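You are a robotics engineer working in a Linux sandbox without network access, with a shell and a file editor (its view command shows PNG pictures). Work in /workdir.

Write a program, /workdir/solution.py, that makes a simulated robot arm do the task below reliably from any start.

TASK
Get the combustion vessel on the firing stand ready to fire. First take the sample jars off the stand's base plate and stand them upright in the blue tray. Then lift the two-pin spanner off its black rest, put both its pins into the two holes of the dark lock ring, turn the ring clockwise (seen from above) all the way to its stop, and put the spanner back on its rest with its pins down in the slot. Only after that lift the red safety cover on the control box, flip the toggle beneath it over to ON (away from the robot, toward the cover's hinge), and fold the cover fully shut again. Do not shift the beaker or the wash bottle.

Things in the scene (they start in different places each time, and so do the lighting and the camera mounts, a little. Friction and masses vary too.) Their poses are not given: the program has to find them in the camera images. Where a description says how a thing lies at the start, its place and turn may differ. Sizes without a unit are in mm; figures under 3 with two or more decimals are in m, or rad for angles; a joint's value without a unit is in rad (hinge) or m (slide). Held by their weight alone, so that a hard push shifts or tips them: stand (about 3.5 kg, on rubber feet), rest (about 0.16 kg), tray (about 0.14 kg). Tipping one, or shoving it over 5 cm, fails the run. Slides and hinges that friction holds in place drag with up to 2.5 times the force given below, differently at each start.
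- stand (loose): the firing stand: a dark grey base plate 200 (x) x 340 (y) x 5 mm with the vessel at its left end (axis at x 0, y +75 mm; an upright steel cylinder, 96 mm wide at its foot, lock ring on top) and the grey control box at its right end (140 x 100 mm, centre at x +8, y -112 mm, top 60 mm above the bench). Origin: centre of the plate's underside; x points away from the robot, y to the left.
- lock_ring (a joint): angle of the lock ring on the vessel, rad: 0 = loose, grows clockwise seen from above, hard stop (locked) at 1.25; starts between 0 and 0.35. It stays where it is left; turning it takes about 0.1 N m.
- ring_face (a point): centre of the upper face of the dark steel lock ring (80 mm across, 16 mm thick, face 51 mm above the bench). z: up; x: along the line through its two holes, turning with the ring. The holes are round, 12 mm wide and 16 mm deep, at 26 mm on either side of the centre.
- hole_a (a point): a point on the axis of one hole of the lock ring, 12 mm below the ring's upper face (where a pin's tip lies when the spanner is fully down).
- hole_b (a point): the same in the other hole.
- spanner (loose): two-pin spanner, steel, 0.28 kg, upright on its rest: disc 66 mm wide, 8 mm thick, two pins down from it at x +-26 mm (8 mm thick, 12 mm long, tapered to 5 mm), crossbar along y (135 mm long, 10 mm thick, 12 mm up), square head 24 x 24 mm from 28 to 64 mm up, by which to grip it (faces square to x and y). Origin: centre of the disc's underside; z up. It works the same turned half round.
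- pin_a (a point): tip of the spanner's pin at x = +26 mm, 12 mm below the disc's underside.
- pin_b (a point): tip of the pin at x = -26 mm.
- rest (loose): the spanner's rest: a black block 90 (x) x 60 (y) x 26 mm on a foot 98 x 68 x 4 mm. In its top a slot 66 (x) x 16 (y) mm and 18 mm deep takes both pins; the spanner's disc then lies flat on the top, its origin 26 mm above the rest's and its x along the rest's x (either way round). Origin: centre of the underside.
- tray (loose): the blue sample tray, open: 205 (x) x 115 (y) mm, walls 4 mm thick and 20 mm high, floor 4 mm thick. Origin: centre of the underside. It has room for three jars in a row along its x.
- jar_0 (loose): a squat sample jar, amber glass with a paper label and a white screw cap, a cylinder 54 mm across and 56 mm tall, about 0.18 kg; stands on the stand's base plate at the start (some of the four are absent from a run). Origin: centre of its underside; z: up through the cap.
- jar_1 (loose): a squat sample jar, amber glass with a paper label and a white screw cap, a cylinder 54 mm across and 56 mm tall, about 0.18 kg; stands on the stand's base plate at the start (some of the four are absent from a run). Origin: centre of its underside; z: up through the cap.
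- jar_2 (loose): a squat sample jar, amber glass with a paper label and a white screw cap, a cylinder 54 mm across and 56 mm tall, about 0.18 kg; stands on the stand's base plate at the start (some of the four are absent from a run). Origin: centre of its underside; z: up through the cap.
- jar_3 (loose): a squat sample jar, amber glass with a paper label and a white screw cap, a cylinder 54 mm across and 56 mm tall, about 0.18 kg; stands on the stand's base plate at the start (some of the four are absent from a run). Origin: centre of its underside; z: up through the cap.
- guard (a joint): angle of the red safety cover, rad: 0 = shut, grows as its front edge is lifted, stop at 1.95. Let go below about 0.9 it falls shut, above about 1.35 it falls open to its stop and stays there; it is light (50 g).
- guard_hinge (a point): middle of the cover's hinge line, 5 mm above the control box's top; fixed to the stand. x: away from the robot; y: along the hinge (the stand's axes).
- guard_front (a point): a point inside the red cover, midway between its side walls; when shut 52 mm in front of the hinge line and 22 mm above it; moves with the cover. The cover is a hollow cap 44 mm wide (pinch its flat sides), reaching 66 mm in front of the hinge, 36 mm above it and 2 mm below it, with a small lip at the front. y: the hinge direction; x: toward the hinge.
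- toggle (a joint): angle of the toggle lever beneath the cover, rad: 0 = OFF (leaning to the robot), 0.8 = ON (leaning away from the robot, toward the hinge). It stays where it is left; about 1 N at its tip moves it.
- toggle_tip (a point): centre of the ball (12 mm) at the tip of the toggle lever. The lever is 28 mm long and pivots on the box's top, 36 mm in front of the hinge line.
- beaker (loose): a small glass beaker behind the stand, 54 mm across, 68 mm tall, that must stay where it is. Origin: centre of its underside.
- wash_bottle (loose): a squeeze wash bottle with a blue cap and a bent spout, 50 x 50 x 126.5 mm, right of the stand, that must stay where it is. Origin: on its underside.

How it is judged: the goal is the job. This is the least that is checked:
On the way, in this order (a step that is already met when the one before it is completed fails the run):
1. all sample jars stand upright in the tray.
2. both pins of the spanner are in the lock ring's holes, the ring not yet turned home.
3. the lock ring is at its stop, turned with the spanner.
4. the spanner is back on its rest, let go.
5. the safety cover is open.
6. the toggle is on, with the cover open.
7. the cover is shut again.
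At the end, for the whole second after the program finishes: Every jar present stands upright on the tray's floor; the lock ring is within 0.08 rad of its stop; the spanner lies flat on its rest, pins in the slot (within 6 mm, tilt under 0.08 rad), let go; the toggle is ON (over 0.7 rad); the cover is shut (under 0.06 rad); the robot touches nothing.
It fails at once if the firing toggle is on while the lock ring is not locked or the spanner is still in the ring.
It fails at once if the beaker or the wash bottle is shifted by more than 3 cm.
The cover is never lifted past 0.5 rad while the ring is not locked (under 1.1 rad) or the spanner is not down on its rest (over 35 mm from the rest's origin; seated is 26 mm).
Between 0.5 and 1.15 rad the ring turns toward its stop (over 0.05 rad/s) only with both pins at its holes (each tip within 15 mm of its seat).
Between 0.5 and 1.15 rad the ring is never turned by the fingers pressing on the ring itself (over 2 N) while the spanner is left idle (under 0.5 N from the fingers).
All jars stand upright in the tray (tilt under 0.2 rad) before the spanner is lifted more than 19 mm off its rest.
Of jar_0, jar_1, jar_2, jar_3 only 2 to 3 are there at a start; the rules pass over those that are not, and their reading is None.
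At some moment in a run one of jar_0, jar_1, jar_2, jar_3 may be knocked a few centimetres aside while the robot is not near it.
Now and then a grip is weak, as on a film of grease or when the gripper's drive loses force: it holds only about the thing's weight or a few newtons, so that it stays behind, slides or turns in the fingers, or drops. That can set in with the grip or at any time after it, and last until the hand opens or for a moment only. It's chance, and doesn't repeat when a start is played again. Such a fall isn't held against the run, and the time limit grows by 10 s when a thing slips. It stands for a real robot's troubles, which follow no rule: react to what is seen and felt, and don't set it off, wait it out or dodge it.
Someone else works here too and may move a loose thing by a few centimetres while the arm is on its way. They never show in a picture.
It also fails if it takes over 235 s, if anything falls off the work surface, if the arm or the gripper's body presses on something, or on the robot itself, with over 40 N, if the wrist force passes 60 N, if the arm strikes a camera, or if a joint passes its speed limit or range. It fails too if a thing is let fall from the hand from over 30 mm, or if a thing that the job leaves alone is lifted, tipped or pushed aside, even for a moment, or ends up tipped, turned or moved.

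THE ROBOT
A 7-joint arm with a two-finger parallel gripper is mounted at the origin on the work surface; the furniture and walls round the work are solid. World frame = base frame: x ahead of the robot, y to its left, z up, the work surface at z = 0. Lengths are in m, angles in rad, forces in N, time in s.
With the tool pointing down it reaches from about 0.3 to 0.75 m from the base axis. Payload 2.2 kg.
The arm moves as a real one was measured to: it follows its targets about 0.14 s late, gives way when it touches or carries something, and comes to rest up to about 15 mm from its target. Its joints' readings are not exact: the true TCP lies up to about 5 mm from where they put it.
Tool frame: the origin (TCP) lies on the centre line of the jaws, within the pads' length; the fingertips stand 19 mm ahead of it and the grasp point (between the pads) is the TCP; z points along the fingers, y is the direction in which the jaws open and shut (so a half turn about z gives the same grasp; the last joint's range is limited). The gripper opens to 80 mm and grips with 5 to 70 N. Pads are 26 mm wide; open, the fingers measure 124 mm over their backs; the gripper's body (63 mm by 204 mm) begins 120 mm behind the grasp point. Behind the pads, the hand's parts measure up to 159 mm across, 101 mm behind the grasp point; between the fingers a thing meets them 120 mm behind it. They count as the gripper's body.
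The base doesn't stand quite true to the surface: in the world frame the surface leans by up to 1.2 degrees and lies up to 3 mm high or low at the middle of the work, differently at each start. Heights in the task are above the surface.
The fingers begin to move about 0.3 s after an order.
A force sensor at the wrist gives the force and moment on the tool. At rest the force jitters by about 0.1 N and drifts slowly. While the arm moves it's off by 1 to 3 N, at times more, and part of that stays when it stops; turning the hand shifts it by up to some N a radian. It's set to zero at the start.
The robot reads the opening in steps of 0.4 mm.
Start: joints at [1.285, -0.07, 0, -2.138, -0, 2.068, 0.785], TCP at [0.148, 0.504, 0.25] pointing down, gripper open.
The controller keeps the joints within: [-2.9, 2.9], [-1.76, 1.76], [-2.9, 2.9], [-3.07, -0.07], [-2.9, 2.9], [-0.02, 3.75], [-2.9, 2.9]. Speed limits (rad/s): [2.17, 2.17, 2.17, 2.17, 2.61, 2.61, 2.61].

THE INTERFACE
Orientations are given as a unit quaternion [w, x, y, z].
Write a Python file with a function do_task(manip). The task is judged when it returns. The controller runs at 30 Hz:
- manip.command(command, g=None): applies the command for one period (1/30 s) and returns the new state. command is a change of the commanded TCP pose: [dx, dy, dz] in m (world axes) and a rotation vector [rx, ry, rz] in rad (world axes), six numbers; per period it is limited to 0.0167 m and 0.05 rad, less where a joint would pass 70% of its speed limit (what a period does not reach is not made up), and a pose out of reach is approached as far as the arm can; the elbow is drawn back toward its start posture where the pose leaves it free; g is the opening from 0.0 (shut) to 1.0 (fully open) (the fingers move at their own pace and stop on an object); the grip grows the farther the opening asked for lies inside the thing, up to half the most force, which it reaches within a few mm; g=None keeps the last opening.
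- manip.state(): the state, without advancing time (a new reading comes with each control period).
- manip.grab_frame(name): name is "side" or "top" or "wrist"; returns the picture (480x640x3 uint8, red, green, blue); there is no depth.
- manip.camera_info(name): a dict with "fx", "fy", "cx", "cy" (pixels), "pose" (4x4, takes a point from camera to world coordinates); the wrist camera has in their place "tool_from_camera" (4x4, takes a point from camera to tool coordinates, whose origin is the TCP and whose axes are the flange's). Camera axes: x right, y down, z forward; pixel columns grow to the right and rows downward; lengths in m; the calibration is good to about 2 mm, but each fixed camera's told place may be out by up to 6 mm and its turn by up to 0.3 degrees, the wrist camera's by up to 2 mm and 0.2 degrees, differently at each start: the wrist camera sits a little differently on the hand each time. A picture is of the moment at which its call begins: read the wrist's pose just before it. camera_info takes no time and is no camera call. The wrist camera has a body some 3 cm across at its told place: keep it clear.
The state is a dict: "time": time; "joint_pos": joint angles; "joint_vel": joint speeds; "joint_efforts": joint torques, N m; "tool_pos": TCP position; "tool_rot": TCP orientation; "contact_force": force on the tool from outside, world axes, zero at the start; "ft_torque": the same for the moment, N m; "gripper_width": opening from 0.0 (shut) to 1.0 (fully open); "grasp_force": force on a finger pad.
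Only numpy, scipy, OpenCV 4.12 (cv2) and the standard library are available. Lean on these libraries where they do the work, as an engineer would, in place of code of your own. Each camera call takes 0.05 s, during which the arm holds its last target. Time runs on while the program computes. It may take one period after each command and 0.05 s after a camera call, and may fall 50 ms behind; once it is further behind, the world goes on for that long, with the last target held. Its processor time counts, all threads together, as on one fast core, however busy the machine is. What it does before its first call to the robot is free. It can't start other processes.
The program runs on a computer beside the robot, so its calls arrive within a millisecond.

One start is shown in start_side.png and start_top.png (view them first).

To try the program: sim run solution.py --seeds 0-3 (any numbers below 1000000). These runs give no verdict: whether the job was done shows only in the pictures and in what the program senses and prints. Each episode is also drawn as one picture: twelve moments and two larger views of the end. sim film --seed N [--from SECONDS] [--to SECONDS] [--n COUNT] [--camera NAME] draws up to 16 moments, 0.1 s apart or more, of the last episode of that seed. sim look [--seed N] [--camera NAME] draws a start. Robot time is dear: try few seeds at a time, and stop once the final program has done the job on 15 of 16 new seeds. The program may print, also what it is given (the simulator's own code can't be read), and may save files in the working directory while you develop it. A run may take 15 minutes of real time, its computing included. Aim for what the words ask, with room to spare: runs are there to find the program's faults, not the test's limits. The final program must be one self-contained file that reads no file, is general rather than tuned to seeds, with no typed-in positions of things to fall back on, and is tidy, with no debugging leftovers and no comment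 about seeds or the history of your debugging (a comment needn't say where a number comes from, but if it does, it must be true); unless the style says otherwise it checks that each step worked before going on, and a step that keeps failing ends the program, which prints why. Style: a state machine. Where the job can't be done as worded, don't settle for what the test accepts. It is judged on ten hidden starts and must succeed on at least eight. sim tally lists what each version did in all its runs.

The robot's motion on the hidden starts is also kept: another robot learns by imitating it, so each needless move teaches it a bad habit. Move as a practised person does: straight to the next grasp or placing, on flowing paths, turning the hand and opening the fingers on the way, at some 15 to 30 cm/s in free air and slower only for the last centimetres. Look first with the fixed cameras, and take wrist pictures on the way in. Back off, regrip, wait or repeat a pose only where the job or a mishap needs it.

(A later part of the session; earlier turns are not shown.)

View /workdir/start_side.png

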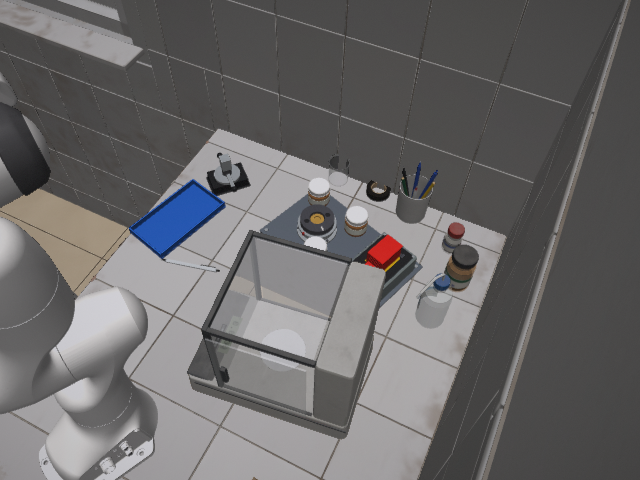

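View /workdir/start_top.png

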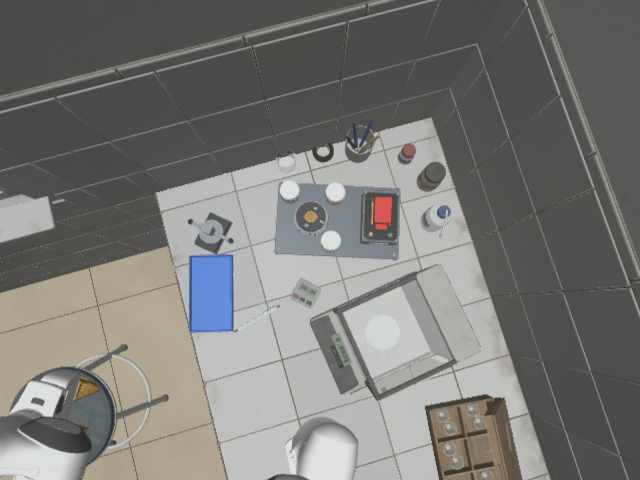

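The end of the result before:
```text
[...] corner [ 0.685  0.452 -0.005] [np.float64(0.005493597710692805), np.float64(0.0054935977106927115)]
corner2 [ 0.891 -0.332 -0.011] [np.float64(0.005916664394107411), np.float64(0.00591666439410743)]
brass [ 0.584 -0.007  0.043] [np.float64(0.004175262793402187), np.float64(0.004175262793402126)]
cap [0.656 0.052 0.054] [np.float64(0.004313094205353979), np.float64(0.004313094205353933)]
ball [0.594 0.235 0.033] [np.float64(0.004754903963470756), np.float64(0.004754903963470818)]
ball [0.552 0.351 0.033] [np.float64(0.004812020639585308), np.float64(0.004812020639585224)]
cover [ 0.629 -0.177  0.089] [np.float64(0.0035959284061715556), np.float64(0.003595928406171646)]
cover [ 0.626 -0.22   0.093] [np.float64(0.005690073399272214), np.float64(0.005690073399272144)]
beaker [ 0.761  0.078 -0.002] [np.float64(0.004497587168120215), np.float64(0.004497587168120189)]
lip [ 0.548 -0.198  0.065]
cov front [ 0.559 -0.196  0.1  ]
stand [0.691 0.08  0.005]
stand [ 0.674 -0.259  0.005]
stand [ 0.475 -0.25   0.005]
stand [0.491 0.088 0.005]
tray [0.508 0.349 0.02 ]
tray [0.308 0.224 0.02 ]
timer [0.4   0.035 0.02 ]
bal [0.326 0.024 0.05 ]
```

```bash
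cd /workdir; cat > probe2.py <<'E'
import numpy as np, cv2, pickle
from scipy.spatial.transform import Rotation as R
def down(y): return R.from_euler('z',y)*R.from_euler('x',np.pi)
def do_task(m):
    s=m.state(); log=[]; pics=[]
    P=[s['tool_pos'].copy(), R.from_quat(np.roll(s['tool_rot'],-1))]
    def step(p,r,g=None):
        s=m.command(np.r_[p-P[0],(r*P[1].inv()).as_rotvec()],g); P[0]=p;P[1]=r; log.append((p,r.as_quat(),s))
    def pic():
        s=m.state(); pics.append((s,m.grab_frame('wrist')))
    def go(p,y,T,g=None,hold=20):
        p0,r0=P; p=np.array(p); dr=(down(y)*r0.inv()).as_rotvec(); n=int(T*30)
        for i in range(1,n+1):
            u=i/n; u=u**3*(10-15*u+6*u*u); step(p0+(p-p0)*u,R.from_rotvec(dr*u)*r0,g)
        for i in range(hold): step(*P,g)
        pic()
    go([.41,.285,.2],0,2.2)
    go([.57,.29,.2],0,1.2)
    go([.57,.29,.13],0,.8)
    go([.58,.0,.2],0,2)
    go([.58,.0,.12],0,.8)
    go([.58,.0,.12],-.6,1,g=.3)
    go([.58,-.19,.2],0,1.5,g=.8)
    go([.58,-.19,.14],0,.8,g=0,hold=40)
    top=m.grab_frame('top'); side=m.grab_frame('side')
    go([.585,-.19,.14],0,.3)
    go([.585,-.185,.14],0,.3)
    go([.585,-.185,.145],0,.3)
    pickle.dump(dict(log=log,pics=pics,ci=m.camera_info('wrist'),top=top,side=side),open('d/probe2.pkl','wb'))
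E
sim run probe2.py --seeds 0; python3 -c "
import pickle,cv2,numpy as np
from scipy.spatial.transform import Rotation as R
np.set_printoptions(precision=2,suppress=True,linewidth=200)
D=pickle.load(open('d/probe2.pkl','rb'))
ims=[p[1][:,:,::-1] for p in D['pics'][:8]]+[D['side'][:,:,::-1]]
cv2.imwrite('pics/a.png',np.vstack([np.hstack(ims[i*3:i*3+3]) for i in range(3)]))
lg=D['log']
for i in range(4,len(lg),5):
    p,q,s=lg[i]; pd,qd,_=lg[i-4]
    print('%.2f'%s['time'],p*1000,(s['tool_pos']-pd)*1000,np.degrees((R.from_quat(np.roll(s['tool_rot'],-1))*R.from_quat(qd).inv()).as_rotvec()),s['contact_force'],s['ft_torque'],'%.1f'%(s['gripper_width']*80))
print(s)
"; ls pics
```

View /workdir/pics/a.png

```text
seed 0: ran (21.15 s)
  peaks (forces smoothed over 0.04 s; joint_speed as a share of its limit): {'wrist_N': 1.15, 'joint_speed': 0.44}
seed 0 drawn, picture: /workdir/pics/film_15_0.png
1 run
0.17 [149.62 502.86 249.78] [ 0.03  0.01 -0.  ] [ 0.  0. -0.] [-0.03  0.09  0.09] [0.01 0.02 0.02] 80.1
0.33 [155.76 497.72 248.61] [0.13 0.76 0.18] [-0.01  0.02  0.27] [-0.58  0.26  0.24] [ 0.04  0.05 -0.  ] 80.1
0.50 [169.78 485.99 245.93] [-0.34  2.71 -0.78] [-0.28  0.16  0.7 ] [-0.73  0.44  0.45] [0.05 0.06 0.02] 80.1
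0.67 [192.29 467.16 241.63] [ 0.21  5.75 -3.56] [-0.73  0.42  0.84] [-0.76  0.96  0.39] [0.1  0.07 0.01] 80.1
0.83 [222.18 442.14 235.91] [ 1.98  8.29 -5.68] [-0.89  0.69  0.92] [-1.36  0.14  0.02] [0.11 0.04 0.02] 80.1
1.00 [257.15 412.89 229.22] [ 3.16  8.65 -5.52] [-0.77  1.    0.98] [ 0.03  0.56 -0.63] [0.11 0.01 0.01] 80.1
1.17 [294.12 381.96 222.16] [ 4.13  7.34 -4.64] [-0.59  1.07  1.1 ] [ 0.57 -0.1  -0.56] [0.08 0.   0.  ] 80.1
1.33 [329.75 352.15 215.34] [ 4.25  5.58 -4.26] [-0.41  1.07  1.23] [-0.62  0.03 -0.36] [ 0.05 -0.02 -0.01] 80.1
1.50 [360.87 326.11 209.39] [ 2.85  3.51 -3.13] [-0.15  1.04  1.34] [ 1.05  0.39 -0.25] [ 0.04 -0.07 -0.02] 80.1
1.67 [384.99 305.93 204.78] [-0.15  1.23  0.18] [0.25 0.93 1.4 ] [ 1.2  -1.23  0.08] [ 0.01 -0.05 -0.02] 80.1
1.83 [400.72 292.76 201.77] [-2.77 -0.33  2.3 ] [0.48 0.73 1.43] [ 0.83 -0.67  0.07] [ 0.   -0.07 -0.01] 80.1
2.00 [408.29 286.43 200.33] [-4.87 -1.35  0.89] [0.43 0.63 1.39] [ 0.78 -0.88  0.03] [ 0.02 -0.04 -0.01] 80.1
2.17 [409.99 285.01 200.  ] [-5.66 -2.21 -0.98] [0.33 0.62 1.24] [ 0.46 -0.64 -0.37] [ 0.04 -0.03 -0.02] 80.1
2.33 [410. 285. 200.] [-5.58 -2.62 -1.43] [0.28 0.6  1.01] [ 0.43 -0.27 -0.05] [ 0.06  0.   -0.01] 80.1
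2.50 [410. 285. 200.] [-5.91 -2.04 -1.29] [0.23 0.54 0.96] [ 0.26 -0.41 -0.04] [ 0.09  0.02 -0.01] 80.1
2.67 [410. 285. 200.] [-5.91 -1.99 -1.17] [0.18 0.49 0.97] [ 0.4  -0.41 -0.13] [ 0.07  0.02 -0.01] 80.1
2.83 [410. 285. 200.] [-5.69 -2.26 -1.05] [0.14 0.45 0.94] [ 0.47 -0.42 -0.05] [ 0.08  0.01 -0.  ] 80.1
3.05 [411.85 285.06 200.  ] [-5.47 -2.52 -0.95] [0.09 0.4  0.92] [ 0.46 -0.45 -0.09] [ 0.08  0.01 -0.01] 80.1
3.22 [426.56 285.52 200.  ] [-6.28 -3.17 -0.59] [0.08 0.28 0.71] [-0.38 -0.78  0.06] [ 0.08  0.1  -0.01] 80.1
3.38 [457.75 286.49 200.  ] [-9.06 -4.14  1.45] [ 0.1  -0.26 -0.05] [-0.77 -0.66 -0.38] [ 0.09  0.15 -0.01] 80.1
3.55 [498.32 287.76 200.  ] [-10.81  -5.     3.5 ] [ 0.09 -1.08 -0.25] [ 0.12 -1.11 -0.55] [0.08 0.13 0.  ] 80.1
3.72 [536.42 288.95 200.  ] [-11.96  -6.08   3.5 ] [-0.03 -1.19 -0.36] [ 0.11 -0.82  0.12] [ 0.07  0.05 -0.01] 80.1
3.88 [561.4  289.73 200.  ] [-10.21  -6.95   1.14] [-0.33 -1.09 -0.46] [ 1.57 -0.6  -0.11] [ 0.09 -0.03 -0.  ] 80.1
4.05 [569.75 289.99 200.  ] [-6.14 -7.16 -2.56] [-0.71 -0.98 -0.53] [ 1.45 -0.64  0.01] [ 0.11 -0.07  0.01] 80.1
4.22 [570. 290. 200.] [-2.07 -5.54 -4.89] [-0.94 -0.89 -0.54] [ 1.08 -0.66  0.01] [ 0.1  -0.01 -0.01] 80.1
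4.38 [570. 290. 200.] [-1.62 -3.23 -4.35] [-0.84 -0.79 -0.4 ] [ 0.17 -0.4  -0.17] [ 0.11  0.06 -0.01] 80.1
4.55 [570. 290. 200.] [-1.78 -2.14 -3.82] [-0.7  -0.73 -0.34] [ 0.57 -0.39 -0.02] [0.12 0.06 0.01] 80.1
4.72 [570. 290. 200.] [-1.86 -1.91 -3.94] [-0.58 -0.66 -0.35] [ 0.4  -0.59  0.  ] [0.1  0.04 0.  ] 80.1
4.93 [570.   290.   198.88] [-2.   -1.61 -4.12] [-0.44 -0.57 -0.35] [ 0.53 -0.46 -0.05] [ 0.1   0.02 -0.01] 80.1
5.10 [570.   290.   185.31] [-2.4  -1.3  -2.59] [-0.39 -0.45 -0.33] [ 0.16 -0.55  0.27] [ 0.09  0.01 -0.02] 80.1
5.27 [570.   290.   159.56] [-1.9  -0.86  3.63] [-0.5  -0.2  -0.31] [ 0.88 -1.15  1.2 ] [ 0.09  0.02 -0.  ] 80.1
5.43 [570.   290.   137.25] [-0.42 -0.54  4.18] [-0.63 -0.18 -0.29] [ 0.46 -0.45 -0.04] [ 0.1   0.02 -0.02] 80.1
5.60 [570.   290.   130.05] [-0.43 -0.91 -1.08] [-0.87  0.07 -0.26] [ 0.31 -0.43 -0.79] [ 0.12  0.02 -0.  ] 80.1
5.77 [570. 290. 130.] [-0.32 -0.78 -4.75] [-0.91  0.24 -0.26] [ 0.68 -0.51 -0.64] [ 0.11  0.01 -0.01] 80.1
5.93 [570. 290. 130.] [-0.07 -0.38 -4.73] [-0.78  0.22 -0.28] [ 0.59 -0.38  0.08] [0.1  0.01 0.  ] 80.1
6.10 [570. 290. 130.] [-0.13 -0.07 -4.79] [-0.68  0.25 -0.28] [ 0.55 -0.32  0.12] [ 0.1   0.02 -0.01] 80.1
6.27 [570. 290. 130.] [-0.27  0.25 -4.88] [-0.59  0.29 -0.28] [ 0.45 -0.64 -0.03] [ 0.11 -0.01  0.  ] 80.1
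6.48 [570.03 289.22 130.19] [-0.39  0.5  -4.95] [-0.5   0.34 -0.29] [ 0.45 -0.44  0.03] [0.11 0.   0.01] 80.1
6.65 [570.27 282.28 131.86] [ 0.04  1.   -5.36] [-0.45  0.37 -0.41] [ 0.5 -0.2 -0.1] [ 0.15  0.02 -0.  ] 80.1
6.82 [570.87 264.85 136.07] [ 2.96  3.55 -7.  ] [-0.42  0.34 -0.67] [ 0.49  0.08 -0.34] [0.18 0.02 0.  ] 80.1
6.98 [571.86 236.11 143.01] [ 7.01  6.26 -8.52] [-0.33  0.32 -0.69] [ 0.62  0.46 -0.  ] [ 0.21 -0.   -0.  ] 80.1
7.15 [573.17 197.94 152.22] [10.15  6.44 -8.74] [-0.27  0.26 -0.68] [0.93 0.85 0.65] [ 0.17  0.01 -0.01] 80.1
7.32 [574.69 154.06 162.81] [12.86  4.63 -7.87] [-0.25  0.01 -0.7 ] [0.98 0.38 0.05] [ 0.14  0.01 -0.  ] 80.1
7.48 [576.24 109.18 173.65] [13.41  2.35 -7.01] [-0.26 -0.11 -0.73] [ 0.46  0.11 -0.15] [0.09 0.01 0.  ] 80.1
7.65 [577.65  68.2  183.54] [12.26  0.59 -6.17] [-0.26 -0.1  -0.77] [-0.2  -1.04 -0.21] [ 0.06  0.02 -0.01] 80.1
7.82 [578.78  35.34 191.47] [10.73 -0.29 -5.56] [-0.23 -0.09 -0.8 ] [ 0.7  -0.31 -0.11] [ 0.03  0.03 -0.01] 80.1
7.98 [579.54  13.32 196.79] [ 9.44 -0.31 -5.38] [-0.19 -0.09 -0.82] [-0.17 -1.3   0.2 ] [0.   0.02 0.  ] 80.1
8.15 [579.91   2.48 199.4 ] [ 8.23  0.44 -5.92] [-0.13 -0.1  -0.82] [ 0.   -1.27  0.06] [ 0.02  0.04 -0.02] 80.1
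8.32 [580.     0.01 200.  ] [ 7.51  1.02 -6.53] [-0.1  -0.09 -0.84] [ 0.38 -0.88  0.19] [ 0.04  0.03 -0.01] 80.1
8.48 [580.   0. 200.] [ 7.36  1.42 -6.83] [-0.08 -0.07 -0.83] [ 0.41 -0.61  0.13] [ 0.08  0.03 -0.03] 80.1
8.65 [580.   0. 200.] [ 7.32  2.83 -6.97] [-0.   -0.06 -0.71] [ 0.47 -0.74 -0.2 ] [0.09 0.03 0.  ] 80.1
8.82 [580.   0. 200.] [ 7.28  3.36 -7.08] [ 0.08 -0.04 -0.67] [ 0.4  -0.41 -0.17] [ 0.1   0.03 -0.02] 80.1
8.98 [580.   0. 200.] [ 7.25  3.39 -7.21] [ 0.16 -0.03 -0.69] [ 0.42 -0.59  0.1 ] [ 0.08  0.02 -0.01] 80.1
9.20 [580.     0.   197.16] [ 7.22  3.57 -7.34] [ 0.25 -0.02 -0.69] [ 0.45 -0.62 -0.03] [ 0.09  0.04 -0.  ] 80.1
9.37 [580.     0.   177.98] [ 5.32  3.82 -4.51] [ 0.31  0.21 -0.69] [ 0.8  -0.46  0.66] [ 0.08 -0.   -0.01] 80.1
9.53 [580.     0.   147.73] [1.86 3.7  3.46] [ 0.3   0.08 -0.7 ] [ 0.63 -0.48  0.85] [ 0.08  0.02 -0.02] 80.1
9.70 [580.     0.   125.16] [-0.62  3.04  4.87] [ 0.08  0.11 -0.71] [ 0.54 -0.32 -0.29] [ 0.08  0.02 -0.01] 80.1
9.87 [580.   0. 120.] [-1.71  2.53 -0.63] [-0.14  0.49 -0.68] [ 0.15 -0.57 -1.24] [ 0.09  0.03 -0.02] 80.1
10.03 [580.   0. 120.] [-1.55  2.51 -4.6 ] [-0.15  0.65 -0.67] [ 0.33 -0.41 -0.59] [ 0.08  0.03 -0.01] 80.1
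10.20 [580.   0. 120.] [-1.14  2.59 -4.55] [-0.08  0.58 -0.69] [ 0.47 -0.5   0.17] [ 0.09 -0.    0.  ] 80.1
10.37 [580.   0. 120.] [-1.08  2.76 -4.59] [-0.01  0.57 -0.7 ] [ 0.38 -0.6   0.04] [ 0.09  0.01 -0.01] 80.1
10.53 [580.   0. 120.] [-1.09  3.03 -4.68] [ 0.06  0.57 -0.7 ] [ 0.54 -0.49  0.05] [ 0.08  0.   -0.01] 80.1
10.75 [580.   0. 120.] [-1.07  3.14 -4.7 ] [ 0.12  0.57 -0.7 ] [ 0.38 -0.44  0.17] [ 0.08  0.   -0.01] 80.1
10.92 [580.   0. 120.] [-1.05  2.19 -4.7 ] [ 0.13  0.57 -0.12] [ 0.83 -0.77 -0.05] [ 0.08 -0.    0.03] 78.9
11.08 [580.   0. 120.] [-1.03  2.06 -4.7 ] [0.14 0.56 0.45] [ 0.46 -0.76 -0.45] [0.11 0.   0.  ] 64.2
11.25 [580.   0. 120.] [-1.03  1.75 -4.69] [0.13 0.56 1.27] [ 0.51 -0.32  0.21] [ 0.11 -0.   -0.01] 48.0
11.42 [580.   0. 120.] [-1.01  0.25 -4.66] [0.1  0.56 1.94] [ 0.39 -1.4  -0.64] [ 0.11 -0.01 -0.03] 31.3
11.58 [580.   0. 120.] [-1.01 -0.65 -4.64] [0.08 0.55 2.  ] [ 0.33 -0.77 -0.09] [ 0.09 -0.02 -0.02] 24.2
11.75 [580.   0. 120.] [-1.01 -0.64 -4.64] [0.08 0.56 1.3 ] [ 0.52 -1.04  0.06] [ 0.11 -0.02 -0.01] 24.2
11.92 [580.   0. 120.] [-1.02 -0.64 -4.64] [0.08 0.56 1.  ] [ 0.61 -0.79  0.02] [ 0.13 -0.03 -0.01] 24.2
12.08 [580.   0. 120.] [-1.01 -0.65 -4.64] [0.08 0.56 0.92] [ 0.49 -0.8   0.05] [ 0.12 -0.02 -0.02] 24.2
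12.25 [580.   0. 120.] [-1.01 -0.63 -4.64] [0.08 0.56 0.88] [ 0.55 -0.72  0.01] [ 0.1  -0.02 -0.01] 24.2
12.47 [580.    -2.19 120.92] [-1.02 -0.25 -4.66] [0.09 0.56 0.88] [ 0.41 -0.56  0.04] [ 0.11 -0.03 -0.01] 24.2
12.63 [580.   -14.52 126.11] [-1.    2.2  -6.17] [0.08 0.55 0.22] [0.15 0.04 0.11] [ 0.19 -0.01 -0.03] 25.0
12.80 [580.   -39.88 136.79] [ 0.76  5.4  -9.71] [ 0.1   0.25 -0.25] [ 0.03  0.47 -0.4 ] [ 0.25 -0.01 -0.01] 39.7
12.97 [580.   -75.37 151.73] [  2.33   5.44 -11.23] [ 0.17  0.02 -0.5 ] [ 1.07 -0.17  0.34] [ 0.2  -0.01 -0.  ] 56.3
13.13 [ 580.   -114.63  168.27] [  2.32   3.27 -10.08] [ 0.21 -0.06 -0.82] [ 0.57 -0.7   0.37] [ 0.11  0.   -0.  ] 63.8
13.30 [ 580.   -150.12  183.21] [ 1.38  1.37 -8.32] [ 0.18 -0.17 -1.14] [ 1.37 -0.93 -0.42] [ 0.06  0.02 -0.  ] 63.8
13.47 [ 580.   -175.48  193.89] [ 0.25  0.79 -7.1 ] [ 0.13 -0.26 -1.34] [-0.12 -0.88  0.77] [ 0.01  0.03 -0.01] 63.8
13.63 [ 580.   -187.81  199.08] [-0.93  1.41 -5.31] [ 0.12 -0.36 -1.4 ] [ 0.03 -1.08 -0.08] [-0.01  0.04 -0.  ] 63.8
13.80 [ 580. -190.  200.] [-1.3   2.07 -3.88] [ 0.11 -0.43 -1.27] [ 0.21 -1.33  0.53] [ 0.02  0.04 -0.01] 63.8
13.97 [ 580. -190.  200.] [-1.09  3.12 -3.63] [ 0.12 -0.43 -0.95] [ 0.08 -0.51  0.25] [ 0.08  0.05 -0.  ] 63.8
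14.13 [ 580. -190.  200.] [-0.6   4.94 -3.72] [ 0.18 -0.42 -0.78] [ 0.47 -0.32  0.01] [0.09 0.03 0.  ] 63.8
14.30 [ 580. -190.  200.] [-0.45  5.42 -3.77] [ 0.24 -0.44 -0.75] [ 0.44 -0.38  0.07] [ 0.08  0.04 -0.01] 63.8
14.47 [ 580. -190.  200.] [-0.53  5.28 -3.85] [ 0.3  -0.45 -0.78] [ 0.44 -0.57  0.03] [ 0.08  0.03 -0.01] 63.8
14.68 [ 580.   -190.    196.13] [-0.51  5.37 -3.86] [ 0.36 -0.46 -0.78] [ 0.38 -0.48 -0.04] [ 0.09  0.05 -0.01] 63.8
14.85 [ 580.  -190.   179.2] [-0.95  5.68 -0.15] [ 0.45 -0.25 -0.76] [ 0.06 -0.44  0.48] [ 0.1   0.06 -0.01] 63.0
15.02 [ 580.   -190.    156.51] [0.03 5.05 4.69] [ 0.43 -0.08 -0.78] [ 0.13 -1.08  0.19] [ 0.07  0.01 -0.01] 48.4
15.18 [ 580.   -190.    142.13] [0.33 4.45 2.69] [ 0.37  0.15 -0.8 ] [ 0.56  0.02 -0.45] [0.07 0.02 0.  ] 31.7
15.35 [ 580. -190.  140.] [ 0.12  4.34 -2.1 ] [ 0.39  0.46 -0.8 ] [ 0.6  -0.76 -1.16] [ 0.08  0.01 -0.01] 15.5
15.52 [ 580. -190.  140.] [ 0.5   4.35 -3.54] [ 0.43  0.47 -0.79] [ 0.39 -0.66 -0.07] [ 0.06 -0.02 -0.  ] 1.2
15.68 [ 580. -190.  140.] [ 0.71  4.4  -3.52] [ 0.46  0.42 -0.8 ] [ 0.66 -0.52  0.01] [0.09 0.02 0.  ] 0.4
15.85 [ 580. -190.  140.] [ 0.75  4.41 -3.53] [ 0.48  0.41 -0.78] [ 0.51 -0.45  0.14] [ 0.07 -0.01 -0.01] 0.4
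16.02 [ 580. -190.  140.] [ 0.74  4.42 -3.56] [ 0.49  0.41 -0.75] [ 0.47 -0.46  0.01] [ 0.08  0.01 -0.01] 0.4
16.18 [ 580. -190.  140.] [ 0.74  4.44 -3.6 ] [ 0.5   0.41 -0.71] [ 0.45 -0.51  0.05] [ 0.09  0.02 -0.01] 0.4
16.35 [ 580. -190.  140.] [ 0.74  4.4  -3.61] [ 0.5   0.41 -0.69] [ 0.51 -0.46  0.05] [ 0.08  0.01 -0.02] 0.4
16.52 [ 580. -190.  140.] [ 0.75  4.4  -3.61] [ 0.51  0.4  -0.66] [ 0.44 -0.4   0.17] [ 0.07  0.   -0.02] 0.4
16.83 [ 580.06 -190.    140.  ] [ 0.73  4.39 -3.65] [ 0.52  0.4  -0.63] [ 0.48 -0.43 -0.03] [ 0.07  0.01 -0.01] 0.4
17.00 [ 583.95 -190.    140.  ] [ 0.47  4.58 -3.65] [ 0.52  0.39 -0.6 ] [ 0.45 -0.61  0.04] [ 0.06  0.01 -0.01] 0.4
17.17 [ 585. -190.  140.] [-3.27  5.56 -3.61] [ 0.54  0.35 -0.49] [ 0.48 -0.45  0.23] [ 0.09  0.01 -0.02] 0.4
17.33 [ 585. -190.  140.] [-3.48  6.03 -3.63] [ 0.54  0.35 -0.43] [ 0.44 -0.5  -0.02] [0.07 0.01 0.  ] 0.4
17.50 [ 585. -190.  140.] [-3.53  5.88 -3.65] [ 0.55  0.35 -0.42] [ 0.37 -0.63 -0.01] [0.07 0.01 0.  ] 0.4
17.67 [ 585. -190.  140.] [-3.55  5.78 -3.63] [ 0.55  0.34 -0.41] [ 0.35 -0.68 -0.02] [ 0.07  0.01 -0.01] 0.4
17.88 [ 585.   -189.62  140.  ] [-3.56  5.8  -3.66] [ 0.55  0.34 -0.39] [ 0.31 -0.58 -0.02] [ 0.06  0.01 -0.01] 0.4
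18.05 [ 585.   -185.38  140.  ] [-3.24  5.74 -3.67] [ 0.58  0.34 -0.29] [ 0.34 -0.74  0.13] [ 0.05  0.03 -0.02] 0.4
18.22 [ 585. -185.  140.] [-2.41  4.55 -3.7 ] [ 0.65  0.32 -0.05] [ 0.31 -0.7  -0.04] [ 0.09  0.01 -0.  ] 0.4
18.38 [ 585. -185.  140.] [-2.18  5.24 -3.7 ] [0.65 0.32 0.04] [ 0.59 -0.48  0.03] [ 0.07  0.02 -0.01] 0.4
18.55 [ 585. -185.  140.] [-2.2   5.18 -3.7 ] [0.64 0.32 0.05] [ 0.49 -0.63 -0.03] [ 0.07  0.01 -0.01] 0.4
18.72 [ 585. -185.  140.] [-2.21  5.14 -3.7 ] [0.63 0.33 0.05] [ 0.41 -0.65  0.06] [0.05 0.02 0.  ] 0.4
18.93 [ 585.   -185.    141.05] [-2.21  5.14 -3.71] [0.63 0.33 0.07] [ 0.48 -0.68 -0.08] [0.07 0.   0.  ] 0.4
19.10 [ 585.   -185.    144.94] [-1.86  5.03 -5.35] [0.61 0.29 0.08] [ 0.39 -0.65 -0.06] [ 0.07  0.03 -0.  ] 0.4
19.27 [ 585. -185.  145.] [-0.56  4.64 -7.11] [0.56 0.13 0.09] [ 0.3  -0.47 -0.03] [ 0.06  0.01 -0.01] 0.4
19.43 [ 585. -185.  145.] [-0.25  4.52 -6.8 ] [0.55 0.09 0.09] [ 0.34 -0.42  0.01] [ 0.08  0.03 -0.  ] 0.4
19.60 [ 585. -185.  145.] [-0.26  4.51 -6.81] [0.55 0.09 0.1 ] [ 0.42 -0.45 -0.05] [ 0.08  0.02 -0.  ] 0.4
19.77 [ 585. -185.  145.] [-0.26  4.52 -6.81] [0.56 0.09 0.11] [ 0.45 -0.45 -0.06] [0.07 0.02 0.  ] 0.4
{'time': 19.7667, 'joint_pos': array([-0.27,  0.31, -0.03, -1.94,  0.02,  2.25,  0.47]), 'joint_vel': array([-0., -0.,  0., -0.,  0.,  0., -0.]), 'joint_efforts': array([ -2.12, -40.68,   0.14,  23.02,  -0.31,   2.53,   0.08]), 'tool_pos': array([ 0.58, -0.18,  0.14]), 'tool_rot': array([-0.,  1.,  0., -0.]), 'contact_force': array([ 0.45, -0.45, -0.06]), 'ft_torque': array([0.07, 0.02, 0.  ]), 'grasp_force': 0.0, 'gripper_width': 0.004956521739130435}
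a.png
b.png
film_15_0.png
look_1.png
look_2.png
look_3.png
side.png
top.png
w.png
```

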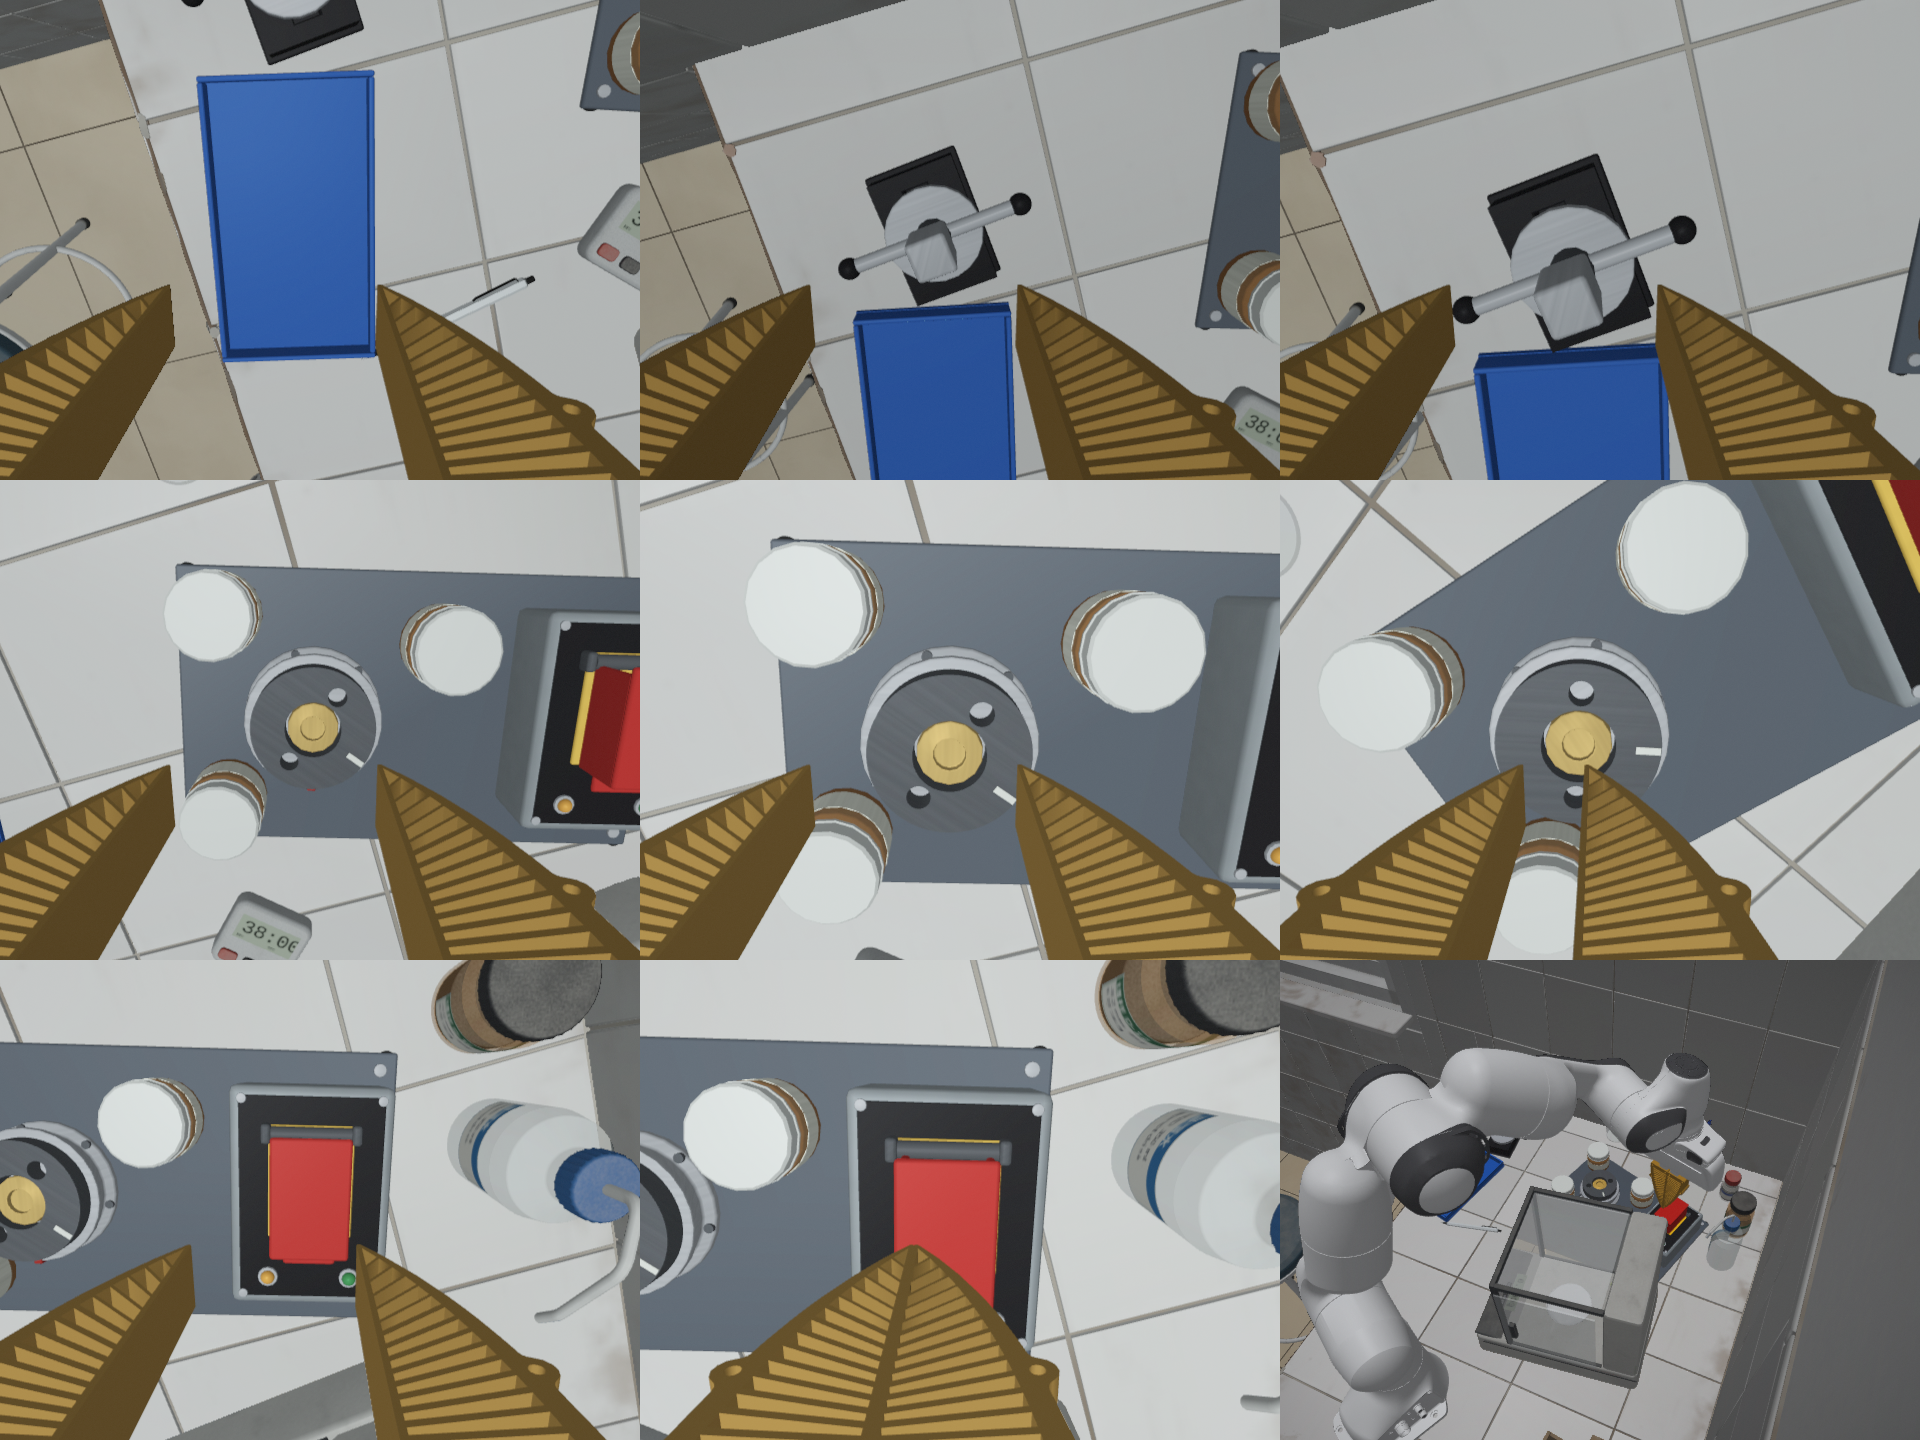

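```bash
cd /workdir; cat > kin.py <<'E'
import numpy as np
from scipy.spatial.transform import Rotation as R
A=[0,0,0,.0825,-.0825,0,.088];Dd=[.333,0,.316,0,.384,0,0];AL=np.array([0,-1,1,1,-1,1,1])*np.pi/2
def fk(q,L=.107+.1861):
    T=np.eye(4);Ts=[]
    for a,d,al,t in zip(A,Dd,AL,q):
        ca,sa,c,s=np.cos(al),np.sin(al),np.cos(t),np.sin(t)
        T=T@np.array([[c,-s,0,a],[s*ca,c*ca,-sa,-d*sa],[s*sa,c*sa,ca,d*ca],[0,0,0,1]]);Ts.append(T)
    E=np.eye(4);E[2,3]=L;E[:3,:3]=R.from_euler('z',-np.pi/4).as_matrix();T=T@E
    J=np.array([np.r_[np.cross(t[:3,2],T[:3,3]-t[:3,3]),t[:3,2]] for t in Ts]).T
    return T,J,Ts
E
cat > idn.py <<'E'
import pickle,numpy as np,cv2
from kin import *
np.set_printoptions(precision=3,suppress=True,linewidth=200)
D=pickle.load(open('d/probe2.pkl','rb'));lg=D['log']
for i in (0,200,400):
    s=lg[i][2];T,J,_=fk(s['joint_pos']);print(T[:3,3]-s['tool_pos'],(R.from_matrix(T[:3,:3])*R.from_quat(np.roll(s['tool_rot'],-1)).inv()).as_rotvec())
t=np.array([l[2]['time'] for l in lg]);q=np.array([l[2]['joint_pos'] for l in lg]);qd=np.array([l[2]['joint_vel'] for l in lg])
P=np.array([l[0] for l in lg]);X=np.array([l[2]['tool_pos'] for l in lg])
# plot
W=1800;img=np.full((1400,W,3),255,np.uint8)
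for j in range(7):
    y=100+j*200;cv2.line(img,(0,y),(W,y),(200,200,200))
    cv2.polylines(img,[np.c_[t*90,y-qd[:,j]*150].astype(np.int32)],False,(255,0,0))
dq=[]
for i,l in enumerate(lg):
    k=max(i-3,0);T,J,_=fk(q[i]);s=l[2]
    e=np.r_[P[k]-X[i],(R.from_quat(lg[k][1])*R.from_quat(np.roll(s['tool_rot'],-1)).inv()).as_rotvec()]
    dq.append(np.linalg.pinv(J)@e)
dq=np.array(dq)
for j in range(7): cv2.polylines(img,[np.c_[t*90,100+j*200-dq[:,j]*2000].astype(np.int32)],False,(0,0,255))
cv2.imwrite('pics/a.png',img)
qdd=np.gradient(qd,t,axis=0)
for j in range(7):
    m=abs(qd[:,j])>.02;Am=np.c_[np.sign(qd[:,j]),qd[:,j],qdd[:,j],np.ones(len(t))][m];c=np.linalg.lstsq(Am,dq[m,j],rcond=None)[0];print(j,c*1000,np.std(Am@c-dq[m,j])*1000,np.std(dq[m,j])*1000)
E
python3 idn.py
```

View /workdir/pics/a.png

```text
[0. 0. 0.] [0. 0. 0.]
[0. 0. 0.] [0. 0. 0.]
[-0. -0.  0.] [-0. -0.  0.]
0 [ 1.649 22.182  0.985 -1.649] 2.508982808190038 3.6212650541365763
1 [ 10.931 121.231   6.357 -14.955] 8.870418097918405 36.15840171079409
2 [ 0.901 11.663  3.571 -0.834] 2.2542324662047095 2.886448570587739
3 [  8.647 119.385  -0.917  -5.71 ] 14.228422396337832 41.19777559227876
4 [20.786 45.786 -3.557  3.533] 0.40087937431076354 23.29998663598452
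5 [10.828 57.03  -0.569 -3.74 ] 7.444486444863316 20.92071993037827
6 [21.776 32.358 -4.13   4.338] 6.810090665728416 36.41692359878261
```

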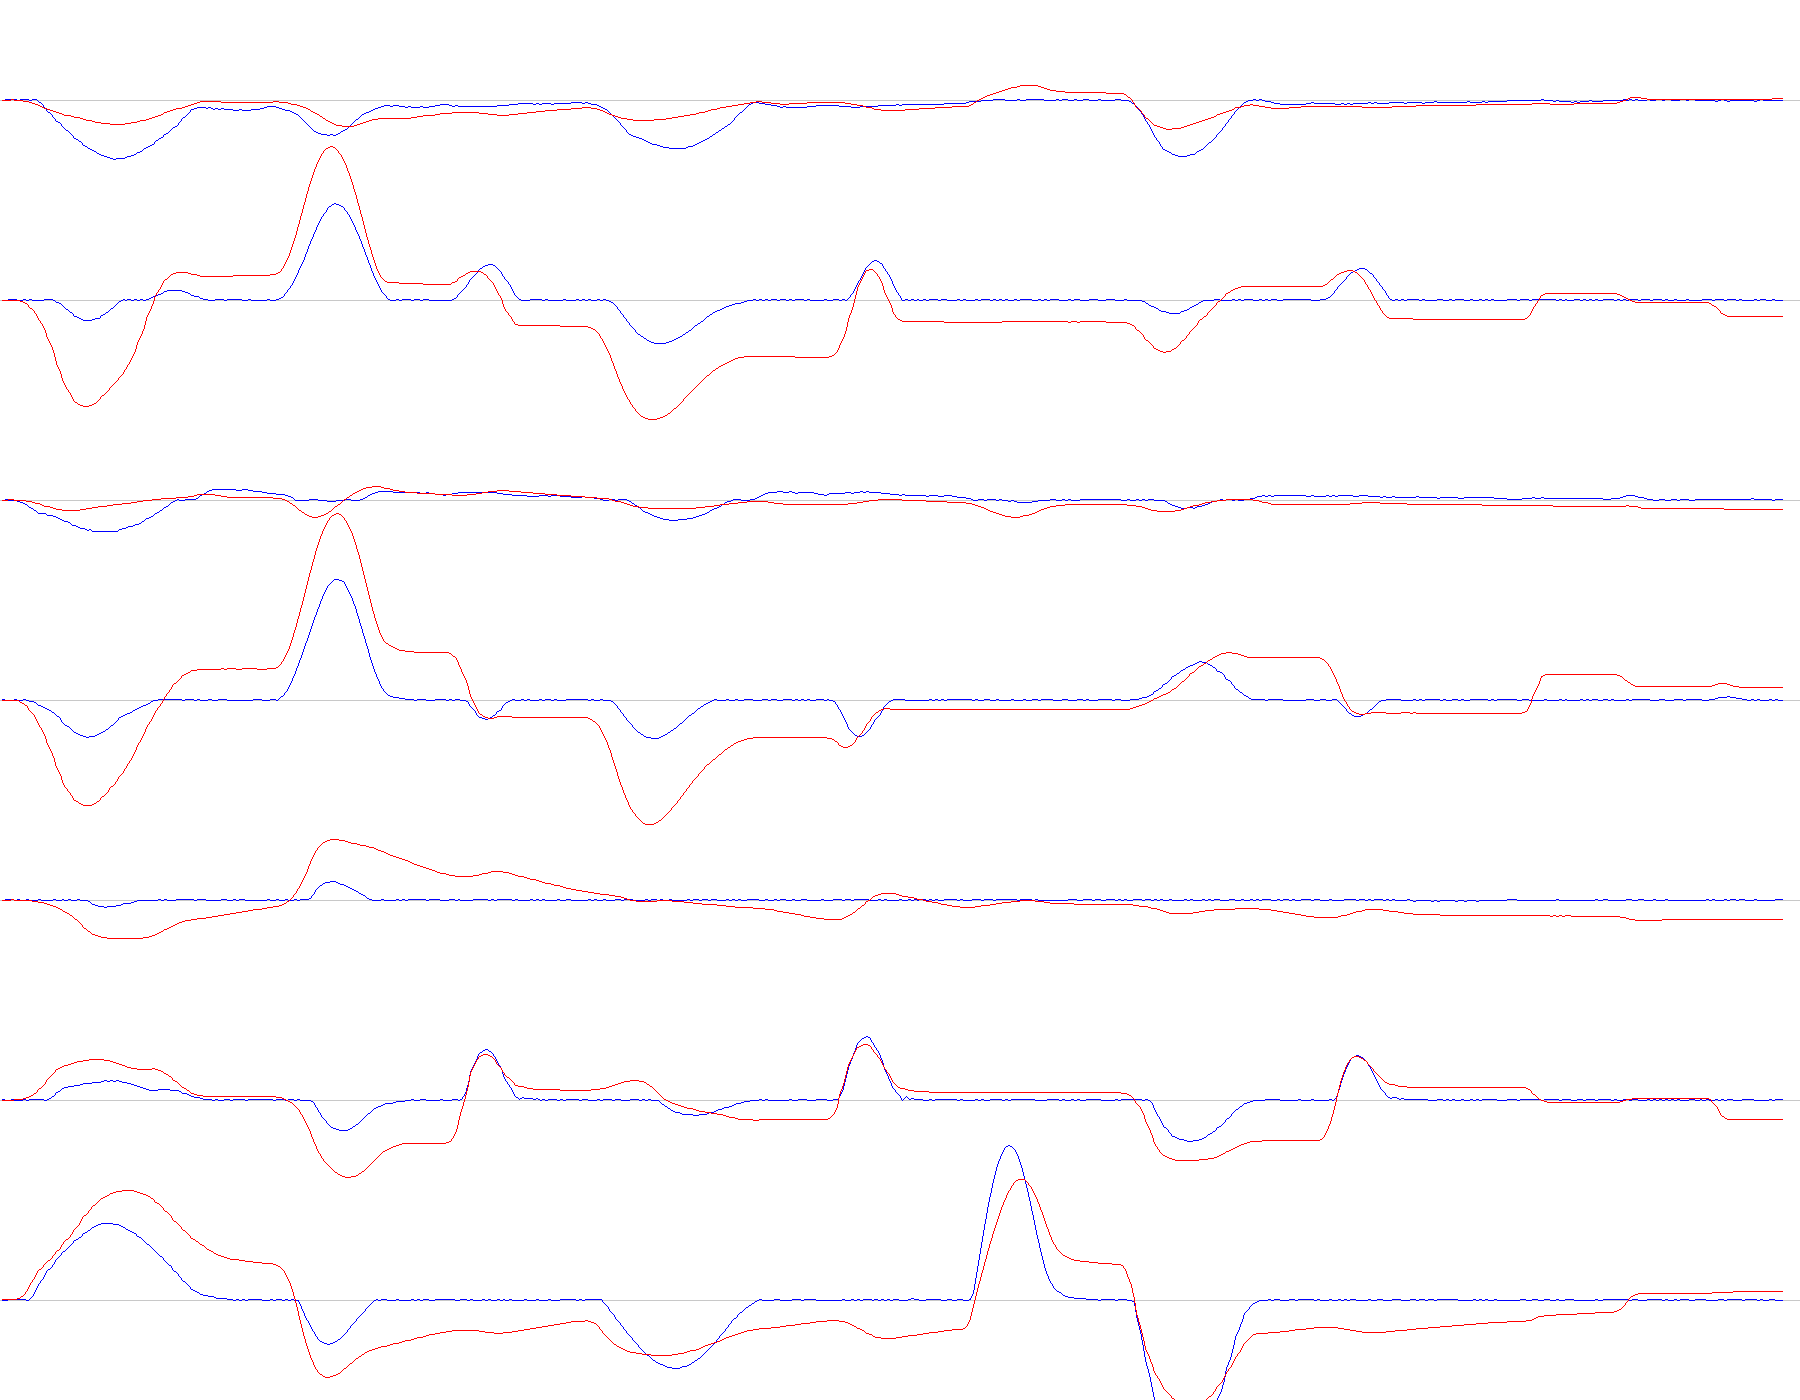

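```bash
cd /workdir; cat > v2.py <<'E'
import pickle,cv2,numpy as np
D=pickle.load(open('d/probe2.pkl','rb'));P=[p[1] for p in D['pics']]
z=lambda im,x,y,w,h,f:cv2.resize(im[y:y+h,x:x+w,::-1],None,fx=f,fy=f,interpolation=cv2.INTER_CUBIC)
cv2.imwrite('pics/a.png',np.vstack([np.hstack([z(P[2],160,140,280,220,3),z(P[4],190,150,280,220,3)]),np.hstack([z(P[6],180,110,280,220,3),z(P[4],380,80,210,165,4)])]))
E
python3 v2.py
```

View /workdir/pics/a.png

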